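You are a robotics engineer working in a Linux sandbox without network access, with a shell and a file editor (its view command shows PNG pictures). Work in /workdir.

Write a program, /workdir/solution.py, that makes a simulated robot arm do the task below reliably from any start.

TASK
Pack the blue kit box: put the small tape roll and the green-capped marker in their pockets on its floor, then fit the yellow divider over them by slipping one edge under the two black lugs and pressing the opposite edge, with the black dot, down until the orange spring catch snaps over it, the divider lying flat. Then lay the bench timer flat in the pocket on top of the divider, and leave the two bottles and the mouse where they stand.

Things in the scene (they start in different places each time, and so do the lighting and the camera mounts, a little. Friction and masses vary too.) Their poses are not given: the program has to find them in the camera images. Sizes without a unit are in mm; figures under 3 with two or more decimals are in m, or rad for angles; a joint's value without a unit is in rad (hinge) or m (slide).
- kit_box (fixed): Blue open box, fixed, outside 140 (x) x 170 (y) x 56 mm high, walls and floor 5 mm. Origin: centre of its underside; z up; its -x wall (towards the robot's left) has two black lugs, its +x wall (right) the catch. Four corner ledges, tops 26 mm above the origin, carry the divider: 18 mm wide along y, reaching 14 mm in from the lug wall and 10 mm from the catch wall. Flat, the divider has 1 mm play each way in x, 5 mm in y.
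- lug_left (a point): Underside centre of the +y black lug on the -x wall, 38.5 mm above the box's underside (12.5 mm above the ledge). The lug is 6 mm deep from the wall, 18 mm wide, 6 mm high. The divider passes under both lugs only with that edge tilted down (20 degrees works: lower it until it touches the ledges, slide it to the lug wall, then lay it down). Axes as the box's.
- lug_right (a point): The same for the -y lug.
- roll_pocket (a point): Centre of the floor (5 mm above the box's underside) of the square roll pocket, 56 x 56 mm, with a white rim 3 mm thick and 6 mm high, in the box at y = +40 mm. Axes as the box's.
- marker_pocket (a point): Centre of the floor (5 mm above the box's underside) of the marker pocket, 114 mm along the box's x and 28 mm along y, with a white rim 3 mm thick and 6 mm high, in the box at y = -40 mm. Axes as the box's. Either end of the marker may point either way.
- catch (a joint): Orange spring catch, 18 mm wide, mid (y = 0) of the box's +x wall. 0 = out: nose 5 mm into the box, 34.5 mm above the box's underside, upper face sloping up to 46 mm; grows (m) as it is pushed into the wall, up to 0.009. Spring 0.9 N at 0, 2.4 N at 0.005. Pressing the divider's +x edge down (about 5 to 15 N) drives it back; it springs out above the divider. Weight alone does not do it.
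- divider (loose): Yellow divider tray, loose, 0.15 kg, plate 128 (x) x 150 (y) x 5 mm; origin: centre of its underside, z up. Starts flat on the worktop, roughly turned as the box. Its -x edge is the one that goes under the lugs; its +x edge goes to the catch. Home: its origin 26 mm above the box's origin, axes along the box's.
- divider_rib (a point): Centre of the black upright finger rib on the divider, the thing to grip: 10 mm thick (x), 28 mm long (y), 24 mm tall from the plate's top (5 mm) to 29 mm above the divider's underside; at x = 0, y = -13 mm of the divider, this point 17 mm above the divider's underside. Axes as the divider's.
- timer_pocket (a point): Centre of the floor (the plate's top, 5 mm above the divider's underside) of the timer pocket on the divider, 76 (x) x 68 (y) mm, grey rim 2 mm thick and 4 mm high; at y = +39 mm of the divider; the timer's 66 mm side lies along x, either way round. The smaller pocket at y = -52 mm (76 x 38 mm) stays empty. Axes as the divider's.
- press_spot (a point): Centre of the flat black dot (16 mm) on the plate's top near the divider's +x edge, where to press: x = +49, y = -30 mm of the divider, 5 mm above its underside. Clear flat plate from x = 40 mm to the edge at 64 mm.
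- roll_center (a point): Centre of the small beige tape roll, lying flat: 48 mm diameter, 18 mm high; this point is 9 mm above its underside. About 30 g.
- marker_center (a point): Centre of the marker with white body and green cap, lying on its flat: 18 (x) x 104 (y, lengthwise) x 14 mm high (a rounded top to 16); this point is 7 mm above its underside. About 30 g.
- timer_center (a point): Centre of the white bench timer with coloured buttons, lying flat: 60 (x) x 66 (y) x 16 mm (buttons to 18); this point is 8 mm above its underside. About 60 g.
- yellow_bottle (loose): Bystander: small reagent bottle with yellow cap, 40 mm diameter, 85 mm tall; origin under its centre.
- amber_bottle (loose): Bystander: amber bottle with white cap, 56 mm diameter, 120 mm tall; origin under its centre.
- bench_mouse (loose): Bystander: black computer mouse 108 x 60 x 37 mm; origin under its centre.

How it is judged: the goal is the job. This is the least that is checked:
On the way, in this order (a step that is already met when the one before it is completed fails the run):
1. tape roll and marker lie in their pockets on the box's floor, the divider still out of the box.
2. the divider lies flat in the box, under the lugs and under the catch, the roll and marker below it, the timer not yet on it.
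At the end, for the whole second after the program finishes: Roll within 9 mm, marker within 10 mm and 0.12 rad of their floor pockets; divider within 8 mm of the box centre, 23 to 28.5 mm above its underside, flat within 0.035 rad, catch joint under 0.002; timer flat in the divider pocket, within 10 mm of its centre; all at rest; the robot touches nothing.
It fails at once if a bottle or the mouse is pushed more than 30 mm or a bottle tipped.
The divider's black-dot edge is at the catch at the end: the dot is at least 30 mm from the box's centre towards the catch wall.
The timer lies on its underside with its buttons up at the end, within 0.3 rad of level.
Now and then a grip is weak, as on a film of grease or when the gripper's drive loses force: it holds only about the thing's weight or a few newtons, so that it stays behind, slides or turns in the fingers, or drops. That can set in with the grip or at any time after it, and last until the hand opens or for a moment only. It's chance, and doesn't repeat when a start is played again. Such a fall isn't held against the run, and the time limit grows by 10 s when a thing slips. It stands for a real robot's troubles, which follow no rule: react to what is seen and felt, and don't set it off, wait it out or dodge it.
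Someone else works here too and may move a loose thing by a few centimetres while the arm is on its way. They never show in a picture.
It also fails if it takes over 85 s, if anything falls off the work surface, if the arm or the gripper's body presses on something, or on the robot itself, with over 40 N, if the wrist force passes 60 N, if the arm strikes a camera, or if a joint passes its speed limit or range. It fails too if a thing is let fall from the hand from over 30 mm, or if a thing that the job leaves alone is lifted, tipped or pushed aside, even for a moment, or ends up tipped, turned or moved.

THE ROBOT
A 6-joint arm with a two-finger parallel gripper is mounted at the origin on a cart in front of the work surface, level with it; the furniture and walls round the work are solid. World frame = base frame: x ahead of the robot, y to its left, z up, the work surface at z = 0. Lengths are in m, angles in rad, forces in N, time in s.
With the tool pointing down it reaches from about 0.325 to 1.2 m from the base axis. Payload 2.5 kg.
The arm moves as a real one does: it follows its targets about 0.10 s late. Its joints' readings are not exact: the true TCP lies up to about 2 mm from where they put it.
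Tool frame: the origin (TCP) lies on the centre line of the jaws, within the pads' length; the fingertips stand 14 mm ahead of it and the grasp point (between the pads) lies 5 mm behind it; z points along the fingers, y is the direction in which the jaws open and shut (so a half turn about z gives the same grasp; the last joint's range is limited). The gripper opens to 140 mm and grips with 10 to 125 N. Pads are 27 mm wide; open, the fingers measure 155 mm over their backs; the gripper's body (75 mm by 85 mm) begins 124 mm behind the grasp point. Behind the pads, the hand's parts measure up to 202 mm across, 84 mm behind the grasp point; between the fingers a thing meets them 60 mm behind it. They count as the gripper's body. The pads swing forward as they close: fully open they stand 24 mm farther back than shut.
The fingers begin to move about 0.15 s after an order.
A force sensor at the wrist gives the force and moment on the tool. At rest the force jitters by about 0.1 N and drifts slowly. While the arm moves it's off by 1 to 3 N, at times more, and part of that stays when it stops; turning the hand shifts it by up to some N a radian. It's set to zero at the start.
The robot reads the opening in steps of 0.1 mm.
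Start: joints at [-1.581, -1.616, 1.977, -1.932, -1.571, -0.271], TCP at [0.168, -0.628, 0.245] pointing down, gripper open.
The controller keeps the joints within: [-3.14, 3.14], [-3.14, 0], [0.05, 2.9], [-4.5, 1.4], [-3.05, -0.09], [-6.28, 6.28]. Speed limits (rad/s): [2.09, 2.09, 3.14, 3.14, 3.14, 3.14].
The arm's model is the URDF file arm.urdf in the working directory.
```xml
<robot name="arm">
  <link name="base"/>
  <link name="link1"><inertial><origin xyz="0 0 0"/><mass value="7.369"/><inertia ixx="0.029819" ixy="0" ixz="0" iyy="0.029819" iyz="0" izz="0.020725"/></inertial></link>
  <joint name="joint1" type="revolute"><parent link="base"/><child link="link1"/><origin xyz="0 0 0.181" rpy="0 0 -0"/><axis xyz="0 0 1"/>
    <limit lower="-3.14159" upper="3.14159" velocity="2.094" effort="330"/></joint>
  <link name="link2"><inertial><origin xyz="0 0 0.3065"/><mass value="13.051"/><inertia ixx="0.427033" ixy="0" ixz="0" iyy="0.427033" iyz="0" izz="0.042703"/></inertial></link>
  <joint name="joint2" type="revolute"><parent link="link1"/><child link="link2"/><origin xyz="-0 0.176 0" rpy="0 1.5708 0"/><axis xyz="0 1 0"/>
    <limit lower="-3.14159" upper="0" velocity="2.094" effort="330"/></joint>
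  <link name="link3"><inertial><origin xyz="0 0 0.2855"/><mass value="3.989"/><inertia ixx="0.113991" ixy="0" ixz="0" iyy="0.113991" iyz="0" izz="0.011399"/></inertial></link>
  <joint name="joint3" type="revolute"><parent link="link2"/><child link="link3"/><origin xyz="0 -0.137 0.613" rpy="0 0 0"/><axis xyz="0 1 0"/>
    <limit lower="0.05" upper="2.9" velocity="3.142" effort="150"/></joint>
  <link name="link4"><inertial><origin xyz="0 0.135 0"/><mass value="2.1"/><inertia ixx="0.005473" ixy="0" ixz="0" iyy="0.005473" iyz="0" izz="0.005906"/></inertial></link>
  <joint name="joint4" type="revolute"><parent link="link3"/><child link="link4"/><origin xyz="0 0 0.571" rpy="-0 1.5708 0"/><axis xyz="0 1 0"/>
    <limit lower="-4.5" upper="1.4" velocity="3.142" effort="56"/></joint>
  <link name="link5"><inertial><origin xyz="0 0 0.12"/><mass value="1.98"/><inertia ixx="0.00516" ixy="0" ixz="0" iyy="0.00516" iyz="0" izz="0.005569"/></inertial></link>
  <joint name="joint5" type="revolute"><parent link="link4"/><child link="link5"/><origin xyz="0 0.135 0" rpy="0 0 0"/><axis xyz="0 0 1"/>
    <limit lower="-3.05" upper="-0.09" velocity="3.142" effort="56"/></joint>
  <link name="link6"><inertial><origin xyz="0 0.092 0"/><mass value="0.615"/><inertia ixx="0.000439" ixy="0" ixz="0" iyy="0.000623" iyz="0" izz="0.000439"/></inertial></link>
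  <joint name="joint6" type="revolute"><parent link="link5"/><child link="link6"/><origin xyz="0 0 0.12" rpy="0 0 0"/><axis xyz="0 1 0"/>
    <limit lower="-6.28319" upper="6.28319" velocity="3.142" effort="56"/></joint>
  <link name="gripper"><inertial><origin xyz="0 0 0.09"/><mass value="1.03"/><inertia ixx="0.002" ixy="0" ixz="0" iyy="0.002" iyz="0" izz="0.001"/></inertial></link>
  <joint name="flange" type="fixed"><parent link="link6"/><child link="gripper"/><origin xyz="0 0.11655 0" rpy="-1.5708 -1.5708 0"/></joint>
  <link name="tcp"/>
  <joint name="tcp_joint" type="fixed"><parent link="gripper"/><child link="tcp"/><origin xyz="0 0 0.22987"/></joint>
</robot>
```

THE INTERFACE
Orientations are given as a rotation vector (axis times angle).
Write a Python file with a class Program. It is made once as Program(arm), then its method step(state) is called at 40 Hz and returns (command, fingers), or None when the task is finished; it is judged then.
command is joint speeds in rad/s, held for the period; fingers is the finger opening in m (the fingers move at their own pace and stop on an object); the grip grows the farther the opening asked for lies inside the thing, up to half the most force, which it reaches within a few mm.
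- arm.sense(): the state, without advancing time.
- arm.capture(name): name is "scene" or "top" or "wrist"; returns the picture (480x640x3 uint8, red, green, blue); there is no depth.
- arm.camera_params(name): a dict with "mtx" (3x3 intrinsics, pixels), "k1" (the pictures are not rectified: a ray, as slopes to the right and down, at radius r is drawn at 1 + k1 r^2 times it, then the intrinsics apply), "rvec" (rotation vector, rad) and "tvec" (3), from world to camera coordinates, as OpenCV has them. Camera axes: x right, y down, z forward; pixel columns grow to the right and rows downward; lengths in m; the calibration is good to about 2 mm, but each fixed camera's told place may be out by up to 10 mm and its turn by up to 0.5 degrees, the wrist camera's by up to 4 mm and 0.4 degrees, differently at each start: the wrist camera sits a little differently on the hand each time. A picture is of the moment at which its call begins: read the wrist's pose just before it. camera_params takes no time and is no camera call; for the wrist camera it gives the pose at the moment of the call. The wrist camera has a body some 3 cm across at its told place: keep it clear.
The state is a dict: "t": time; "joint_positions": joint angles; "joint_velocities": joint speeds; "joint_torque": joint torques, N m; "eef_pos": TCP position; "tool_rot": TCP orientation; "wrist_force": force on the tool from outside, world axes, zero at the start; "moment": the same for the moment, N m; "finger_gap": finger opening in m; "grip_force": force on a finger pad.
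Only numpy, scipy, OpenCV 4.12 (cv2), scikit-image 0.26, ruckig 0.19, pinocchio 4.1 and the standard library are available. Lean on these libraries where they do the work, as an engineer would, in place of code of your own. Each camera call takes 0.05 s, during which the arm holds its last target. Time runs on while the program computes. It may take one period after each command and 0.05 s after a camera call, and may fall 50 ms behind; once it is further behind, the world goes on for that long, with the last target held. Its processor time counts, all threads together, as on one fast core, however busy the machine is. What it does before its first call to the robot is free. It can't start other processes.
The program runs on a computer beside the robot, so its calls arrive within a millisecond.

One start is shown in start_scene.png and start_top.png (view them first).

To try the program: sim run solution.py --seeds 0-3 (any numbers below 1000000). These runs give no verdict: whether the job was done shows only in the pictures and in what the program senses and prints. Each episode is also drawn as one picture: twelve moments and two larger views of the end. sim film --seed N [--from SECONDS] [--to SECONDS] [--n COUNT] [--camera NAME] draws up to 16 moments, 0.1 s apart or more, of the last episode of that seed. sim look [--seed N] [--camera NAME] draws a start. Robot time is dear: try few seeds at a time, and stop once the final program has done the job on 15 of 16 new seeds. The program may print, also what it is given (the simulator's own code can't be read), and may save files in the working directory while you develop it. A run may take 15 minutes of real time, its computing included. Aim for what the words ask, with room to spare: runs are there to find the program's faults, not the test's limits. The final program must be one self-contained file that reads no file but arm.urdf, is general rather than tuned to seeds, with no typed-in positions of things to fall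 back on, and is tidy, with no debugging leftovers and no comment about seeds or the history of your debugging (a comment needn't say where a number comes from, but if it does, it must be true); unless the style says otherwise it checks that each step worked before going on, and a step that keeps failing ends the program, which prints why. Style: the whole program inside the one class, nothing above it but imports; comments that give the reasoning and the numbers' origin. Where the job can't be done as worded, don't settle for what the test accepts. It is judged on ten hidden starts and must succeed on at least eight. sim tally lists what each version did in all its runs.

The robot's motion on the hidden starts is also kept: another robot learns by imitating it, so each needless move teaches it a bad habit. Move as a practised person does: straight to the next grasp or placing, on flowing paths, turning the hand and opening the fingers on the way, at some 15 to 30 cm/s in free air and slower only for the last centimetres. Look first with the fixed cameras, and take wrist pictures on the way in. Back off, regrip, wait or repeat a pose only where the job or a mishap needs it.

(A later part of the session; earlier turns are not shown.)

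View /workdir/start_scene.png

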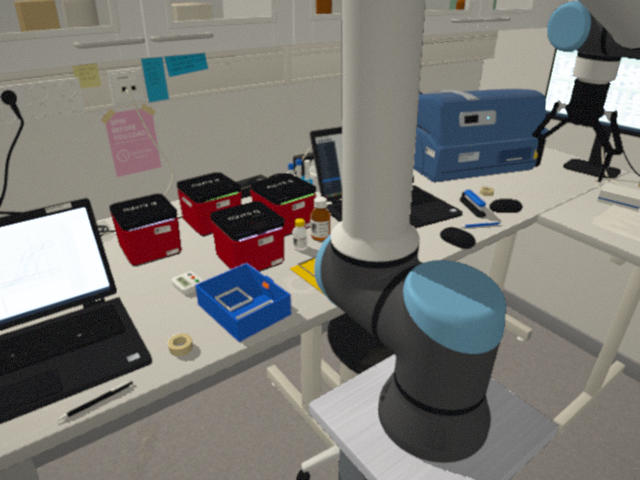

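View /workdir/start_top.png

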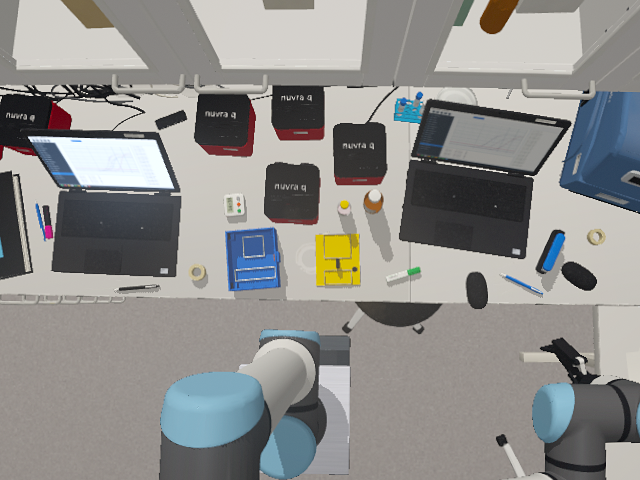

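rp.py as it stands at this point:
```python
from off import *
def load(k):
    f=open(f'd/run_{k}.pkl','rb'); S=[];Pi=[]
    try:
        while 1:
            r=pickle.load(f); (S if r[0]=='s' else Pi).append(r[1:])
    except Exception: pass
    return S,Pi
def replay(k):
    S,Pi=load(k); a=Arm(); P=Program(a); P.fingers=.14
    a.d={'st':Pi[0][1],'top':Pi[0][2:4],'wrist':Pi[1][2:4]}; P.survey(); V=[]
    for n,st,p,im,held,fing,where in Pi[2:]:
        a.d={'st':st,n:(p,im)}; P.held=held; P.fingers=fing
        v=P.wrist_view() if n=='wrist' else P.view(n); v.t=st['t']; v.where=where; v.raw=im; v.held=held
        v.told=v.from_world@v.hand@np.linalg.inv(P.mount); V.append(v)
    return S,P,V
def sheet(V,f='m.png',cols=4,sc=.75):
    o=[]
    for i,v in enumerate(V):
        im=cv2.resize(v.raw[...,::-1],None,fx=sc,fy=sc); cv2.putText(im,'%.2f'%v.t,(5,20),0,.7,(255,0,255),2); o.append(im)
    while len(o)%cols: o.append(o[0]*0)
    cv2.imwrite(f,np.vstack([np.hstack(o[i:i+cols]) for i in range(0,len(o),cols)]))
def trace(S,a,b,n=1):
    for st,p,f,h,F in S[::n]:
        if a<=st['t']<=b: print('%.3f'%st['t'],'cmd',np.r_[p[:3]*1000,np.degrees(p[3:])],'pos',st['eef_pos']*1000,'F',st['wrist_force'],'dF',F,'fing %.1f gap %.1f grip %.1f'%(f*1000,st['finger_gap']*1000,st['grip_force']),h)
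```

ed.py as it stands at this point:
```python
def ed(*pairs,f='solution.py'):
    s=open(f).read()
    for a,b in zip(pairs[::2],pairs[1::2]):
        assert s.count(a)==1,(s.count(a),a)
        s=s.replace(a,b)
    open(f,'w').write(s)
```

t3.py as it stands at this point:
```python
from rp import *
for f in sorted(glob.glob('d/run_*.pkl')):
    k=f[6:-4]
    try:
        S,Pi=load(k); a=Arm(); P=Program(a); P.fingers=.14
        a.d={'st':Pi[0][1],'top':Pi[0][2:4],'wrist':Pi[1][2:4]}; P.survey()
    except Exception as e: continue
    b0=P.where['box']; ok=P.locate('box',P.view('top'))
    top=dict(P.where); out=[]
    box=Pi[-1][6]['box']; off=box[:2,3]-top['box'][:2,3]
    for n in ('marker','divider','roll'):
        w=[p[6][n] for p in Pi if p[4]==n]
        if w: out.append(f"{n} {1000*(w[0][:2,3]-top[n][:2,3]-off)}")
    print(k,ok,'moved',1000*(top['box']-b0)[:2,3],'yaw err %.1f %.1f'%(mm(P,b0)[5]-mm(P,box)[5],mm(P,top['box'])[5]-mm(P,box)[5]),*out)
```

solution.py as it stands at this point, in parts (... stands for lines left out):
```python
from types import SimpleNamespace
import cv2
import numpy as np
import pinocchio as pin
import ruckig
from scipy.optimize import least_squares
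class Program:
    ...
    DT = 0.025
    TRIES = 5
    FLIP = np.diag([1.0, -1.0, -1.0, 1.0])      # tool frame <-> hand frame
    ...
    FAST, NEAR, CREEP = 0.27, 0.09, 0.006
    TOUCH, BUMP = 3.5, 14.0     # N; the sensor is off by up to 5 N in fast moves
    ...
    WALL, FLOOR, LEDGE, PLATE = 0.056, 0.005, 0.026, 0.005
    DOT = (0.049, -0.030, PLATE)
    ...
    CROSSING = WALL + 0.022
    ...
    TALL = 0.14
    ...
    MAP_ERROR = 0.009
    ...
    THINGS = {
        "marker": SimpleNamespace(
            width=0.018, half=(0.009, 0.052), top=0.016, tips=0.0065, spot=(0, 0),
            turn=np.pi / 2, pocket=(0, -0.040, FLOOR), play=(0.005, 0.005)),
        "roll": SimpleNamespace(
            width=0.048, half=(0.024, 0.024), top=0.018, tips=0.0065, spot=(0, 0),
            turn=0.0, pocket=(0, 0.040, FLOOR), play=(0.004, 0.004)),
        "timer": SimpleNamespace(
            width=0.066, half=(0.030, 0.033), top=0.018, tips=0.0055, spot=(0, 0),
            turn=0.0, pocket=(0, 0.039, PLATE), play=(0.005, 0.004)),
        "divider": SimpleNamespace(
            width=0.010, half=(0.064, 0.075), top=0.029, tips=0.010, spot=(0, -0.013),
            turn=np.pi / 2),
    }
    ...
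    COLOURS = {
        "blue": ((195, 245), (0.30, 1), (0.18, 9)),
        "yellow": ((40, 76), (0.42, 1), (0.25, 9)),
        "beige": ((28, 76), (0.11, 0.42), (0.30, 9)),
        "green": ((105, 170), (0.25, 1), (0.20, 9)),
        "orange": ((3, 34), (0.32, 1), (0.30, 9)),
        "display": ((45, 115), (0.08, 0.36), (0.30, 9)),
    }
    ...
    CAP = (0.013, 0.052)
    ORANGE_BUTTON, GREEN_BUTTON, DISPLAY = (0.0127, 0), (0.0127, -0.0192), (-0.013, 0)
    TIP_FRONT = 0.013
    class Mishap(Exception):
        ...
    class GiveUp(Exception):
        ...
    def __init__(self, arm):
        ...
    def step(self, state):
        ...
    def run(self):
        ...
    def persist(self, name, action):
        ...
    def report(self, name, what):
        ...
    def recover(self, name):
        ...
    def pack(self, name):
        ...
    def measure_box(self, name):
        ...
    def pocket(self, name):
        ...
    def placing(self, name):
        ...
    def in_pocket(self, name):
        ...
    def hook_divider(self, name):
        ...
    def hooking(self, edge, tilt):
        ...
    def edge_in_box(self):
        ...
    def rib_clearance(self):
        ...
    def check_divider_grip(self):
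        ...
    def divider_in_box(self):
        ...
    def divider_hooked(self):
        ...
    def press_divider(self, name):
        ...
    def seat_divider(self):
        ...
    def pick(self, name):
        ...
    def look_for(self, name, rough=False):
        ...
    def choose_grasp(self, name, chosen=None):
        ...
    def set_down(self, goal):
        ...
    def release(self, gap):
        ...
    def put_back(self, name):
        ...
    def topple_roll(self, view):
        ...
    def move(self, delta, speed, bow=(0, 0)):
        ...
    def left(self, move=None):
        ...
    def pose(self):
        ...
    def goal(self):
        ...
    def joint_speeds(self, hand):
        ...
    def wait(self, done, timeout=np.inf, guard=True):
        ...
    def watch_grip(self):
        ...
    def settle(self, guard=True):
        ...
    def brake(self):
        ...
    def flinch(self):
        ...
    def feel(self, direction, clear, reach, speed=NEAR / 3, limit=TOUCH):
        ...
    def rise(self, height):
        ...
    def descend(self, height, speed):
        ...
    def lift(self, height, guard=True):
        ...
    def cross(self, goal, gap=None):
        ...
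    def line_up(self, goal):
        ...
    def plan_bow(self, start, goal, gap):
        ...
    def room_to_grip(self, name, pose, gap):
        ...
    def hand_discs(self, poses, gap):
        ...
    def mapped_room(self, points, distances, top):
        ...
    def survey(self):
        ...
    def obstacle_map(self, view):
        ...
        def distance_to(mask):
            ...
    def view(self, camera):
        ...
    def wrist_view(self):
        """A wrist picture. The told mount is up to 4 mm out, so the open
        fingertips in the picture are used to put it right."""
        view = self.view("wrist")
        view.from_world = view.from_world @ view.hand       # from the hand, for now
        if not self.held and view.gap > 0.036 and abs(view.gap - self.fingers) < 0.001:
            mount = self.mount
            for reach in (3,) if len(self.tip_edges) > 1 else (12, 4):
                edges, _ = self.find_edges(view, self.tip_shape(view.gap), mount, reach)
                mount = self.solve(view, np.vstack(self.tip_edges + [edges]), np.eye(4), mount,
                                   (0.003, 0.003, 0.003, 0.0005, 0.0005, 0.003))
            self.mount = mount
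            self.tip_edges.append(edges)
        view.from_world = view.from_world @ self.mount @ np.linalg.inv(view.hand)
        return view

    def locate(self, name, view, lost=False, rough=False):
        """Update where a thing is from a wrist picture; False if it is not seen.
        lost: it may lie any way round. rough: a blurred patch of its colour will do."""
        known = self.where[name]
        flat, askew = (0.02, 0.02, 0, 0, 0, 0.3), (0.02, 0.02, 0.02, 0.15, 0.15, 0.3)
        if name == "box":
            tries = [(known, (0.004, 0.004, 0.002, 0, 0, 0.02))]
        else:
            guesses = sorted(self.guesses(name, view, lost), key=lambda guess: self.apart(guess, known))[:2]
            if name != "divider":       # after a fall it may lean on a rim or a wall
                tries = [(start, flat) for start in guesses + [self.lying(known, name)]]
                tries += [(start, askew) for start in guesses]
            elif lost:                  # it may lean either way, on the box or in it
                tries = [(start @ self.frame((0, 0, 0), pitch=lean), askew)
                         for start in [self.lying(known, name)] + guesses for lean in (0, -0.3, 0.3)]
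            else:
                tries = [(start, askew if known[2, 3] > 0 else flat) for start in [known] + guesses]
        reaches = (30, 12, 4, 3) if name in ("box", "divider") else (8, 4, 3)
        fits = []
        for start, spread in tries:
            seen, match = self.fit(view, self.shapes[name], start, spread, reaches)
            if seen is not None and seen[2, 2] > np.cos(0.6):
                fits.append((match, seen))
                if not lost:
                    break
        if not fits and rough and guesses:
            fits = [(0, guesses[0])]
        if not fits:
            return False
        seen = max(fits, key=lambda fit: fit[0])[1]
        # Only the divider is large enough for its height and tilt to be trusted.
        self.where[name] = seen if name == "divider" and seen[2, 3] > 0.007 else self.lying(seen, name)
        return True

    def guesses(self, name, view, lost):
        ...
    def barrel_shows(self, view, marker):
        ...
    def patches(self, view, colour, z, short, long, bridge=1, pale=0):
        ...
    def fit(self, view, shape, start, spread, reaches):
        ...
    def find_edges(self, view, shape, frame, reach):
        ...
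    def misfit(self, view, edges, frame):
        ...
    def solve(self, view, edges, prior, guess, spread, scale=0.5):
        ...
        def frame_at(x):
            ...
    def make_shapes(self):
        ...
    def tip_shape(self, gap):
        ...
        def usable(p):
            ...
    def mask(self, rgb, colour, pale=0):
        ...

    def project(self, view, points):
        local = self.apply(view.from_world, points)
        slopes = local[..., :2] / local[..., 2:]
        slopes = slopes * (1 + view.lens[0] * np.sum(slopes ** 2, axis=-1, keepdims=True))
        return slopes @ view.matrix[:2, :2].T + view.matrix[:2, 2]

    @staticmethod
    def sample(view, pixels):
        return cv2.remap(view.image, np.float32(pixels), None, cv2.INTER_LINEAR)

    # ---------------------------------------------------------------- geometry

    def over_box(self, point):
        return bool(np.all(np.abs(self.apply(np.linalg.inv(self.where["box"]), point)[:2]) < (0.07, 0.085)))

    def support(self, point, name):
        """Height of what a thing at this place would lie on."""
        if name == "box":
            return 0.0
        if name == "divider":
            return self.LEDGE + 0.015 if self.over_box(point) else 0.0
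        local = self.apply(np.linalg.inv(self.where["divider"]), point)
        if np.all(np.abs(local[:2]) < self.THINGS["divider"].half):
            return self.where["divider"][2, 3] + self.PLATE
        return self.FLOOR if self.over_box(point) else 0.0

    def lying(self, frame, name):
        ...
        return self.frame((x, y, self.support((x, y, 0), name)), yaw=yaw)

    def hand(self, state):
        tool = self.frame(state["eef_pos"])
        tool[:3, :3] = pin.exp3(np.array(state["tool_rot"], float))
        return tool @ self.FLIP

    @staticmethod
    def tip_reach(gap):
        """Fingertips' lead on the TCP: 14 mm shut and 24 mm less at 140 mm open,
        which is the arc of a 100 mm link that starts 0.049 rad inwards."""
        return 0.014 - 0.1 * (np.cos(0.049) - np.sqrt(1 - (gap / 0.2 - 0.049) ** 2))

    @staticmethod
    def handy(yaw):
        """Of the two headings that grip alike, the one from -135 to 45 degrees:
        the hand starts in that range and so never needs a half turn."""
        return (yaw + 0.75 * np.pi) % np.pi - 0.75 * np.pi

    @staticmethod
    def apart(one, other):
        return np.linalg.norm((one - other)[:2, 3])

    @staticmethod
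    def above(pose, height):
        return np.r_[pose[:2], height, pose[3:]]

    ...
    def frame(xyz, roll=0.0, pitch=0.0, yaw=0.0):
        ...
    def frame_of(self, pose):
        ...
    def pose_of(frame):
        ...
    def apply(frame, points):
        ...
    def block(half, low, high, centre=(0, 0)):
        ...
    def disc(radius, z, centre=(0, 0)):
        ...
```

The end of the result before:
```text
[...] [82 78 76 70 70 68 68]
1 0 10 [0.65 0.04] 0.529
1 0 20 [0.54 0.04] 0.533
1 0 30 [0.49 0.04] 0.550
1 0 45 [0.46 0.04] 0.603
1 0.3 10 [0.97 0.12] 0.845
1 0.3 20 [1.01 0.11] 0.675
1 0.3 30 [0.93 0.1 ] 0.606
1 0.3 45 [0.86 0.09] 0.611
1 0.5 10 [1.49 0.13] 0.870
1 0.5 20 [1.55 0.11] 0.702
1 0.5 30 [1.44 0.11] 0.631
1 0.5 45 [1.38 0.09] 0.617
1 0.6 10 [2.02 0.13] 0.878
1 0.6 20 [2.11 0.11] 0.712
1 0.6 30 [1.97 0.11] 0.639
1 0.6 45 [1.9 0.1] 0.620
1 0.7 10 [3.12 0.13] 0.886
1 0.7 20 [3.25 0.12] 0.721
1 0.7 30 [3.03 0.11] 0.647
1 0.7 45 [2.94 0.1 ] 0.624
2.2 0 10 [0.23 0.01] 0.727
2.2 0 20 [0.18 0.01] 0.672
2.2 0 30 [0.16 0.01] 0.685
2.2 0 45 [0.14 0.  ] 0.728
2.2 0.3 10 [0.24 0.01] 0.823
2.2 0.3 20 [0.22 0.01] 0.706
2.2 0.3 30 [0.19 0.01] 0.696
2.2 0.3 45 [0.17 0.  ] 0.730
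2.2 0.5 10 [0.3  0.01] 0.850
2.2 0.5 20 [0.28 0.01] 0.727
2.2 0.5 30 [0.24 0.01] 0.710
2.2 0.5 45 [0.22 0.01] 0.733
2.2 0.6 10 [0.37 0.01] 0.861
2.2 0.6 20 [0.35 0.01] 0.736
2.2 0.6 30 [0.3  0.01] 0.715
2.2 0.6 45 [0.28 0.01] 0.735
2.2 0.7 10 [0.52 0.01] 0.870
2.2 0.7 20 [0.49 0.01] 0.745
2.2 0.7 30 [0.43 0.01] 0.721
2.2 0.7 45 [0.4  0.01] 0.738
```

```bash
cd /workdir && cat > t8.py <<'E'
# synthetic lens haze on logged wrist pictures: does locate give the same answer?
from rp import *
import sys,collections
def haze(im,a):
    if not a: return im
    L=(im/255.).astype(np.float32)**2.2; b=cv2.resize(cv2.GaussianBlur(cv2.resize(L,(80,60),interpolation=cv2.INTER_AREA),(0,0),5),(640,480))
    return np.uint8(255*((1-a)*L+a*b)**(1/2.2))
def run(k,a):
    S,Pi=load(k); A=Arm(); P=Program(A); P.fingers=.14; out=[]
    A.d={'st':Pi[0][1],'top':Pi[0][2:4],'wrist':(Pi[1][2],haze(Pi[1][3],a))}; P.survey()
    for i,(n,st,p,im,held,fing,where) in enumerate(Pi[2:]):
        if n!='wrist': continue
        A.d={'st':st,n:(p,haze(im,a))}; P.held=held; P.fingers=fing; v=P.wrist_view()
        for name in where:
            if name==held or P.apart(v.hand,where[name])>.05+.02*(name in('box','divider')): continue
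            P.where=dict(where)
            if name in('roll','marker') and P.over_box(where['divider'][:3,3]) : continue
            ok=P.locate(name,v); out.append((k,round(st['t'],2),name,ok,mm(P,P.where[name])))
    return out
from multiprocessing import Pool
def job(k):
    try: return [run(k,a) for a in (0,.15,.25)]
    except Exception as e: print(k,repr(e)); return [[],[],[]]
if __name__=='__main__':
    R=Pool(8).map(job,[f[6:-4] for f in sorted(glob.glob('d/run_*.pkl'))])
    pickle.dump(R,open(sys.argv[1],'wb'))
    B=pickle.load(open(sys.argv[2],'rb')) if len(sys.argv)>2 else R
    for j,a in enumerate((0,.15,.25)):
        st=collections.defaultdict(list)
        for r,b in zip(R,B):
            for x,y in zip(r[j],b[0]):
                if y[3] or x[3]: st[x[2]].append((x[3],np.linalg.norm((x[4]-y[4])[:3]) if x[3] and y[3] else 0,x[:2]))
        print('haze',a)
        for n,l in st.items(): e=np.array([q[1] for q in l]); print('  ',n,len(l),'lost',sum(not q[0] for q in l),'err p50/95/max',np.percentile(e,[50,95,100]),[q[2] for q in l if not q[0] or q[1]>3][:6])
E
OMP_NUM_THREADS=1 python t8.py b0.pkl
```

```text
haze 0
   marker 80 lost 0 err p50/95/max [0. 0. 0.] []
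   box 196 lost 0 err p50/95/max [0. 0. 0.] []
   roll 73 lost 0 err p50/95/max [0. 0. 0.] []
   divider 134 lost 0 err p50/95/max [0. 0. 0.] []
   timer 74 lost 0 err p50/95/max [0. 0. 0.] []
haze 0.15
   marker 80 lost 2 err p50/95/max [ 0.4  2.7 12.3] [('0.0973', 2.55), ('0.1006', 1.9), ('0.1116', 1.77), ('0.1142', 6.55)]
   box 196 lost 3 err p50/95/max [0.3 5.6 8.1] [('0.0790', 22.78), ('0.0790', 35.43), ('0.0914', 30.82), ('0.0916', 32.33), ('0.0942', 11.68), ('0.0942', 30.9)]
   roll 73 lost 1 err p50/95/max [0.2 2.3 2.5] [('0.0953', 14.18)]
   divider 135 lost 2 err p50/95/max [0.4 2.5 7.1] [('0.0896', 31.68), ('0.0916', 32.33), ('0.0973', 22.35), ('0.1091', 38.85), ('0.1142', 18.8), ('0.1283', 32.25)]
   timer 74 lost 6 err p50/95/max [0.2 1.2 2.2] [('0.0916', 26.93), ('0.0953', 34.83), ('0.0953', 35.38), ('0.1116', 32.54), ('0.1355', 26.05), ('0.1355', 26.52)]
haze 0.25
   marker 80 lost 18 err p50/95/max [ 1.1  4.  13.9] [('0.0790', 1.9), ('0.0896', 1.88), ('0.0942', 2.33), ('0.0953', 1.77), ('0.0953', 21.06), ('0.0973', 2.55)]
   box 196 lost 14 err p50/95/max [ 2.2  7.8 10.5] [('0.0790', 14.68), ('0.0790', 22.78), ('0.0790', 35.43), ('0.0896', 4.75), ('0.0896', 31.68), ('0.0914', 18.43)]
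   roll 73 lost 7 err p50/95/max [0.8 3.5 7. ] [('0.0896', 14.18), ('0.0953', 8.78), ('0.0953', 14.18), ('0.1091', 12.43), ('0.1142', 12.97), ('0.1142', 13.53)]
   divider 134 lost 9 err p50/95/max [1.7 4.2 8.1] [('0.0910', 30.8), ('0.0914', 30.82), ('0.0916', 32.33), ('0.0942', 30.9), ('0.0953', 38.81), ('0.0973', 22.35)]
   timer 74 lost 27 err p50/95/max [0.3 3.5 3.6] [('0.0790', 29.91), ('0.0896', 26.3), ('0.0896', 26.85), ('0.0914', 26.02), ('0.0916', 26.93), ('0.0916', 27.45)]
```

```bash
cd /workdir && python - <<'E'
from rp import *
o=[]
for f in sorted(glob.glob('d/run_*.pkl')):
    S,Pi=load(f[6:-4]); w=[p for p in Pi if p[0]=='wrist']
    im=w[min(2,len(w)-1)][3]; im=cv2.resize(np.uint8(np.clip(im[...,::-1]*2.5,0,255)),(320,240),interpolation=cv2.INTER_AREA); cv2.putText(im,f[6:-4],(5,20),0,.6,(255,0,255),2); o.append(im)
while len(o)%6:o.append(o[0]*0)
cv2.imwrite('m.png',np.vstack([np.hstack(o[i:i+6]) for i in range(0,len(o),6)]))
E
```

View /workdir/m.png

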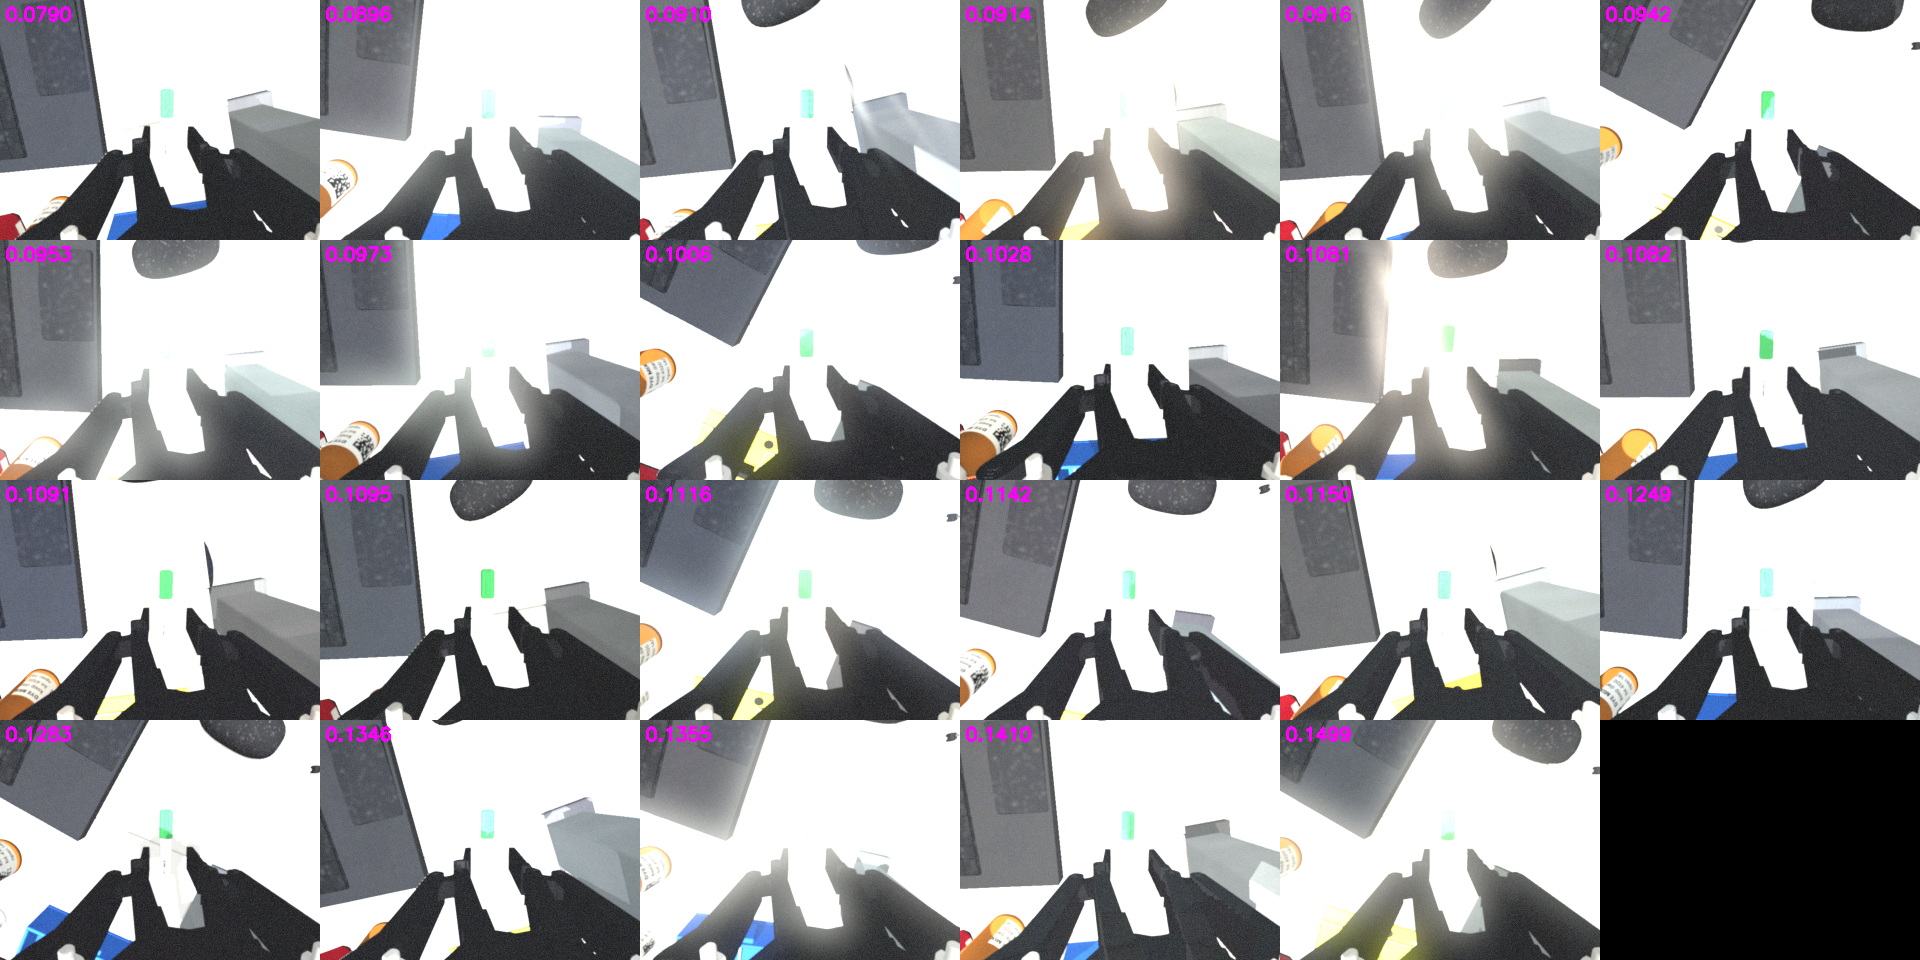

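```bash
cd /workdir && cat > t9.py <<'E'
from rp import *
np.set_printoptions(precision=3)
def pic(k):
    S,Pi=load(k); return [p for p in Pi if p[0]=='wrist'][2][3]
m=cv2.erode(np.uint8(pic('0.1095').max(-1)<35),np.ones((21,21)))>0; m[:250]=0
for k in ('0.1081','0.0914','0.0953','0.0973','0.1355','0.1499','0.0896','0.1095'):
    raw=pic(k); out=[]
    for g in (1,2.2):
        im=np.float32(raw/255.)**g
        sm=cv2.blur(im,(5,5))
        for thr in (0,.4,.6,.7):
            for s in (12,18,25,32,40,55):
                lum=im.mean(-1,keepdims=True)
                b=cv2.GaussianBlur(np.maximum(im-thr**g,0),(0,0),s); A=np.c_[b[m].ravel(),np.ones(3*m.sum())]; y=sm[m].ravel(); c,*_=np.linalg.lstsq(A,y,rcond=None)
                r=np.maximum(A@c,0)**(1/g)-y**(1/g)
                out.append((round(255*np.std(r),2),g,thr,s,c))
    out.sort(key=lambda x:x[0]); print(k,'white',np.percentile(raw[...,1],90),out[:3],[o for o in out if o[2]==0][:2])
E
python t9.py
```

```text
0.1081 white 228.0 [(np.float64(3.36), 2.2, 0.4, 40, array([0.191, 0.005])), (np.float64(3.54), 2.2, 0, 32, array([0.15 , 0.004])), (np.float64(3.72), 2.2, 0, 40, array([0.143, 0.003]))] [(np.float64(3.54), 2.2, 0, 32, array([0.15 , 0.004])), (np.float64(3.72), 2.2, 0, 40, array([0.143, 0.003]))]
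0.0914 white 227.0 [(np.float64(6.42), 1, 0, 12, array([0.739, 0.028])), (np.float64(7.51), 1, 0, 18, array([0.548, 0.048])), (np.float64(8.0), 1, 0, 25, array([0.442, 0.057]))] [(np.float64(6.42), 1, 0, 12, array([0.739, 0.028])), (np.float64(7.51), 1, 0, 18, array([0.548, 0.048]))]
0.0953 white 229.0 [(np.float64(10.43), 1, 0, 12, array([0.669, 0.039])), (np.float64(11.09), 1, 0, 18, array([0.553, 0.049])), (np.float64(11.46), 1, 0, 25, array([0.478, 0.053]))] [(np.float64(10.43), 1, 0, 12, array([0.669, 0.039])), (np.float64(11.09), 1, 0, 18, array([0.553, 0.049]))]
0.0973 white 231.0 [(np.float64(3.56), 1, 0, 12, array([0.798, 0.014])), (np.float64(4.11), 1, 0, 18, array([0.608, 0.027])), (np.float64(4.13), 1, 0, 25, array([0.497, 0.032]))] [(np.float64(3.56), 1, 0, 12, array([0.798, 0.014])), (np.float64(4.11), 1, 0, 18, array([0.608, 0.027]))]
0.1355 white 228.0 [(np.float64(6.07), 1, 0, 12, array([0.637, 0.038])), (np.float64(6.1), 1, 0, 25, array([0.466, 0.045])), (np.float64(6.16), 1, 0, 18, array([0.531, 0.045]))] [(np.float64(6.07), 1, 0, 12, array([0.637, 0.038])), (np.float64(6.1), 1, 0, 25, array([0.466, 0.045]))]
0.1499 white 231.0 [(np.float64(6.07), 1, 0, 25, array([0.419, 0.045])), (np.float64(6.12), 1, 0, 32, array([0.377, 0.044])), (np.float64(6.13), 1, 0, 12, array([0.611, 0.036]))] [(np.float64(6.07), 1, 0, 25, array([0.419, 0.045])), (np.float64(6.12), 1, 0, 32, array([0.377, 0.044]))]
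0.0896 white 230.0 [(np.float64(3.39), 1, 0, 32, array([0.244, 0.06 ])), (np.float64(3.4), 1, 0, 40, array([0.223, 0.06 ])), (np.float64(3.44), 1, 0, 12, array([0.542, 0.04 ]))] [(np.float64(3.39), 1, 0, 32, array([0.244, 0.06 ])), (np.float64(3.4), 1, 0, 40, array([0.223, 0.06 ]))]
0.1095 white 233.0 [(np.float64(1.24), 1, 0, 12, array([0.048, 0.062])), (np.float64(1.24), 1, 0, 25, array([0.014, 0.064])), (np.float64(1.24), 1, 0, 32, array([0.011, 0.064]))] [(np.float64(1.24), 1, 0, 12, array([0.048, 0.062])), (np.float64(1.24), 1, 0, 25, array([0.014, 0.064]))]
```

```bash
cd /workdir && cat > t9.py <<'E'
from rp import *
np.set_printoptions(precision=3)
from scipy.optimize import nnls
def pics(k):
    S,Pi=load(k); w=[p for p in Pi if p[0]=='wrist']; return w[0][3],w[1][3],w[2][3]
ms=[cv2.erode(np.uint8(p.max(-1)<35),np.ones((25,25)))>0 for p in pics('0.1095')]
for m in ms: m[:290]=0
for k in ('0.1081','0.0914','0.0953','0.0973','0.1355','0.1499','0.0896','0.1095'):
    out=[]
    for g in (1,2.2):
        for thr in (0,.5,.6,.7,.8):
            for s in (18,25,32,40,55):
                A=[];y=[]
                for raw,m in zip(pics(k) if not out else R,ms):
                    im=np.float32(raw/255.)**g; sm=cv2.blur(im,(5,5))
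                    mm_=m&(cv2.erode(np.uint8(cv2.morphologyEx(raw.max(-1),cv2.MORPH_GRADIENT,np.ones((3,3)))<35),np.ones((7,7)))>0)&(raw.max(-1)<100)
                    b=cv2.resize(cv2.GaussianBlur(cv2.resize(np.maximum(im-thr**g,0),(160,120),interpolation=cv2.INTER_AREA),(0,0),s/4),(640,480))
                    A.append(b[mm_][::7].ravel()); y.append(sm[mm_][::7].ravel())
                if not out: R=pics(k)
                A=np.concatenate(A); y=np.concatenate(y); A=np.c_[A,np.ones(len(A))]; w=1/(y+.002)**(1-1/g)
                c,*_=np.linalg.lstsq(A*w[:,None],y*w,rcond=None)
                r=np.maximum(A@c,0)**(1/g)-y**(1/g)
                out.append((round(float(255*np.mean(abs(r))),2),g,thr,s,c))
    out.sort(key=lambda x:x[0]); print(k,out[:4],[o for o in out if o[2]==0][:1])
E
python t9.py
```

```text
0.1081 [(2.81, 1, 0, 18, array([0.555, 0.039])), (2.81, 1, 0, 25, array([0.471, 0.042])), (2.9, 1, 0, 32, array([0.428, 0.041])), (3.24, 1, 0, 40, array([0.404, 0.038]))] [(2.81, 1, 0, 18, array([0.555, 0.039]))]
0.0914 [(3.56, 1, 0, 18, array([0.584, 0.04 ])), (4.2, 1, 0, 25, array([0.449, 0.052])), (4.57, 1, 0, 32, array([0.381, 0.056])), (4.84, 1, 0, 40, array([0.344, 0.057]))] [(3.56, 1, 0, 18, array([0.584, 0.04 ]))]
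0.0953 [(1.64, 2.2, 0, 32, array([0.142, 0.004])), (1.71, 2.2, 0, 40, array([0.125, 0.004])), (1.82, 1, 0, 32, array([0.437, 0.046])), (1.9, 1, 0, 40, array([0.415, 0.042]))] [(1.64, 2.2, 0, 32, array([0.142, 0.004]))]
0.0973 [(2.79, 1, 0, 18, array([0.585, 0.027])), (3.3, 1, 0, 25, array([0.444, 0.035])), (3.64, 1, 0, 32, array([0.377, 0.037])), (3.96, 1, 0, 40, array([0.341, 0.036]))] [(2.79, 1, 0, 18, array([0.585, 0.027]))]
0.1355 [(2.22, 1, 0, 32, array([0.414, 0.043])), (2.33, 1, 0, 40, array([0.392, 0.038])), (2.47, 1, 0, 25, array([0.45 , 0.045])), (2.52, 2.2, 0, 32, array([0.11 , 0.004]))] [(2.22, 1, 0, 32, array([0.414, 0.043]))]
0.1499 [(1.85, 1, 0, 40, array([0.345, 0.038])), (1.87, 1, 0, 32, array([0.371, 0.041])), (1.91, 2.2, 0, 40, array([0.08 , 0.002])), (1.94, 2.2, 0, 32, array([0.092, 0.003]))] [(1.85, 1, 0, 40, array([0.345, 0.038]))]
0.0896 [(2.16, 1, 0, 32, array([0.234, 0.06 ])), (2.17, 1, 0, 25, array([0.278, 0.058])), (2.2, 1, 0, 18, array([0.371, 0.053])), (2.21, 1, 0, 40, array([0.209, 0.059]))] [(2.16, 1, 0, 32, array([0.234, 0.06 ]))]
0.1095 [(1.04, 1, 0, 18, array([0.021, 0.064])), (1.04, 1, 0, 25, array([0.011, 0.065])), (1.04, 1, 0, 32, array([0.008, 0.065])), (1.04, 1, 0, 40, array([0.008, 0.065]))] [(1.04, 1, 0, 18, array([0.021, 0.064]))]
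```

```bash
cd /workdir && cp solution.py sol_v1.txt && cat > e3.py <<'E'
from ed import ed
ed('''        view = self.view("wrist")
''','''        view = self.view("wrist")
        view.image = self.without_glare(view.image)
''')
ed('''    def locate(self, name, view''','''    @staticmethod
    def without_glare(image):
        """A hazy lens adds a share of the light from some 32 pixels around, which
        washes out colours in shadow. The black fingers show how large the share is."""
        light = image * image       # near enough to undoing the gamma
        coarse = cv2.resize(light, (80, 60), interpolation=cv2.INTER_AREA)
        glow = cv2.GaussianBlur(coarse, (0, 0), 4)
        # The fingers fill much of the lower half, at 0.004 through a clean lens.
        own, around = coarse[30:].mean(axis=-1) - 0.004, glow[30:].mean(axis=-1)
        share = np.clip(np.percentile((own / around)[around >= np.median(around)], 5), 0, 0.3)
        # Taking it all off would leave only noise in the blacks.
        light = np.maximum(light - cv2.resize(float(share) * glow, (640, 480)), 0.2 * light)
        return cv2.sqrt(light / float(1 - share))

    def locate(self, name, view''')
E
python e3.py; cat > t10.py <<'E'
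from rp import *
o=[]
for k in ('0.1081','0.0914','0.0953','0.1355'):
    S,P,V=replay(k)
    for v in (V[1],V[min(4,len(V)-2)],V[min(7,len(V)-2)],V[-2]):
        t=time.process_time(); P.without_glare(v.image); dt=time.process_time()-t
        o.append(np.vstack([v.raw[100:340,80:560,::-1],np.uint8(np.clip(v.image*228,0,255))[100:340,80:560,::-1]]))
print(dt,v.image.dtype)
cv2.imwrite('m.png',np.vstack([np.hstack(o[i:i+4]) for i in range(0,len(o),4)]))
E
python t10.py; sed -i 's/    S,Pi=load(k); A=Arm()/    if k in "0.1081 0.0914 0.0953 0.0973 0.1355 0.1499 0.0896 0.0916 0.1116 0.1006".split() and a>0: a=0.03*(a>.2)\n&/' t8.py;  OMP_NUM_THREADS=1 python t8.py b1.pkl;  OMP_NUM_THREADS=1 python t8.py b1.pkl b0.pkl | head -6
```

View /workdir/m.png

```text
0.0021474550000000203 float32
haze 0
   marker 84 lost 0 err p50/95/max [0. 0. 0.] []
   box 196 lost 0 err p50/95/max [0. 0. 0.] []
   roll 73 lost 0 err p50/95/max [0. 0. 0.] []
   divider 135 lost 0 err p50/95/max [0. 0. 0.] []
   timer 74 lost 0 err p50/95/max [0. 0. 0.] []
haze 0.15
   marker 84 lost 0 err p50/95/max [0.  0.1 0.4] []
   box 196 lost 0 err p50/95/max [0.  0.1 0.2] []
   roll 73 lost 0 err p50/95/max [0.  0.1 0.2] []
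   divider 135 lost 0 err p50/95/max [0.  0.4 1.4] []
   timer 74 lost 0 err p50/95/max [0.  0.1 0.2] []
haze 0.25
   marker 84 lost 0 err p50/95/max [0.1 0.3 0.6] []
   box 196 lost 0 err p50/95/max [0.  0.2 1. ] []
   roll 73 lost 0 err p50/95/max [0.  0.1 0.2] []
   divider 136 lost 0 err p50/95/max [0.  0.8 1.6] []
   timer 74 lost 0 err p50/95/max [0.1 0.1 0.2] []
haze 0
   marker 84 lost 0 err p50/95/max [0.  0.5 1.1] []
   box 196 lost 0 err p50/95/max [0.  0.5 6.2] [('0.0973', 4.85), ('0.0973', 22.35), ('0.0973', 22.75), ('0.0973', 39.05), ('0.1355', 31.32)]
   roll 73 lost 0 err p50/95/max [0.  0.2 0.5] []
   divider 135 lost 0 err p50/95/max [0.1 1.1 2.6] []
   timer 74 lost 0 err p50/95/max [0.  0.3 0.5] []
```

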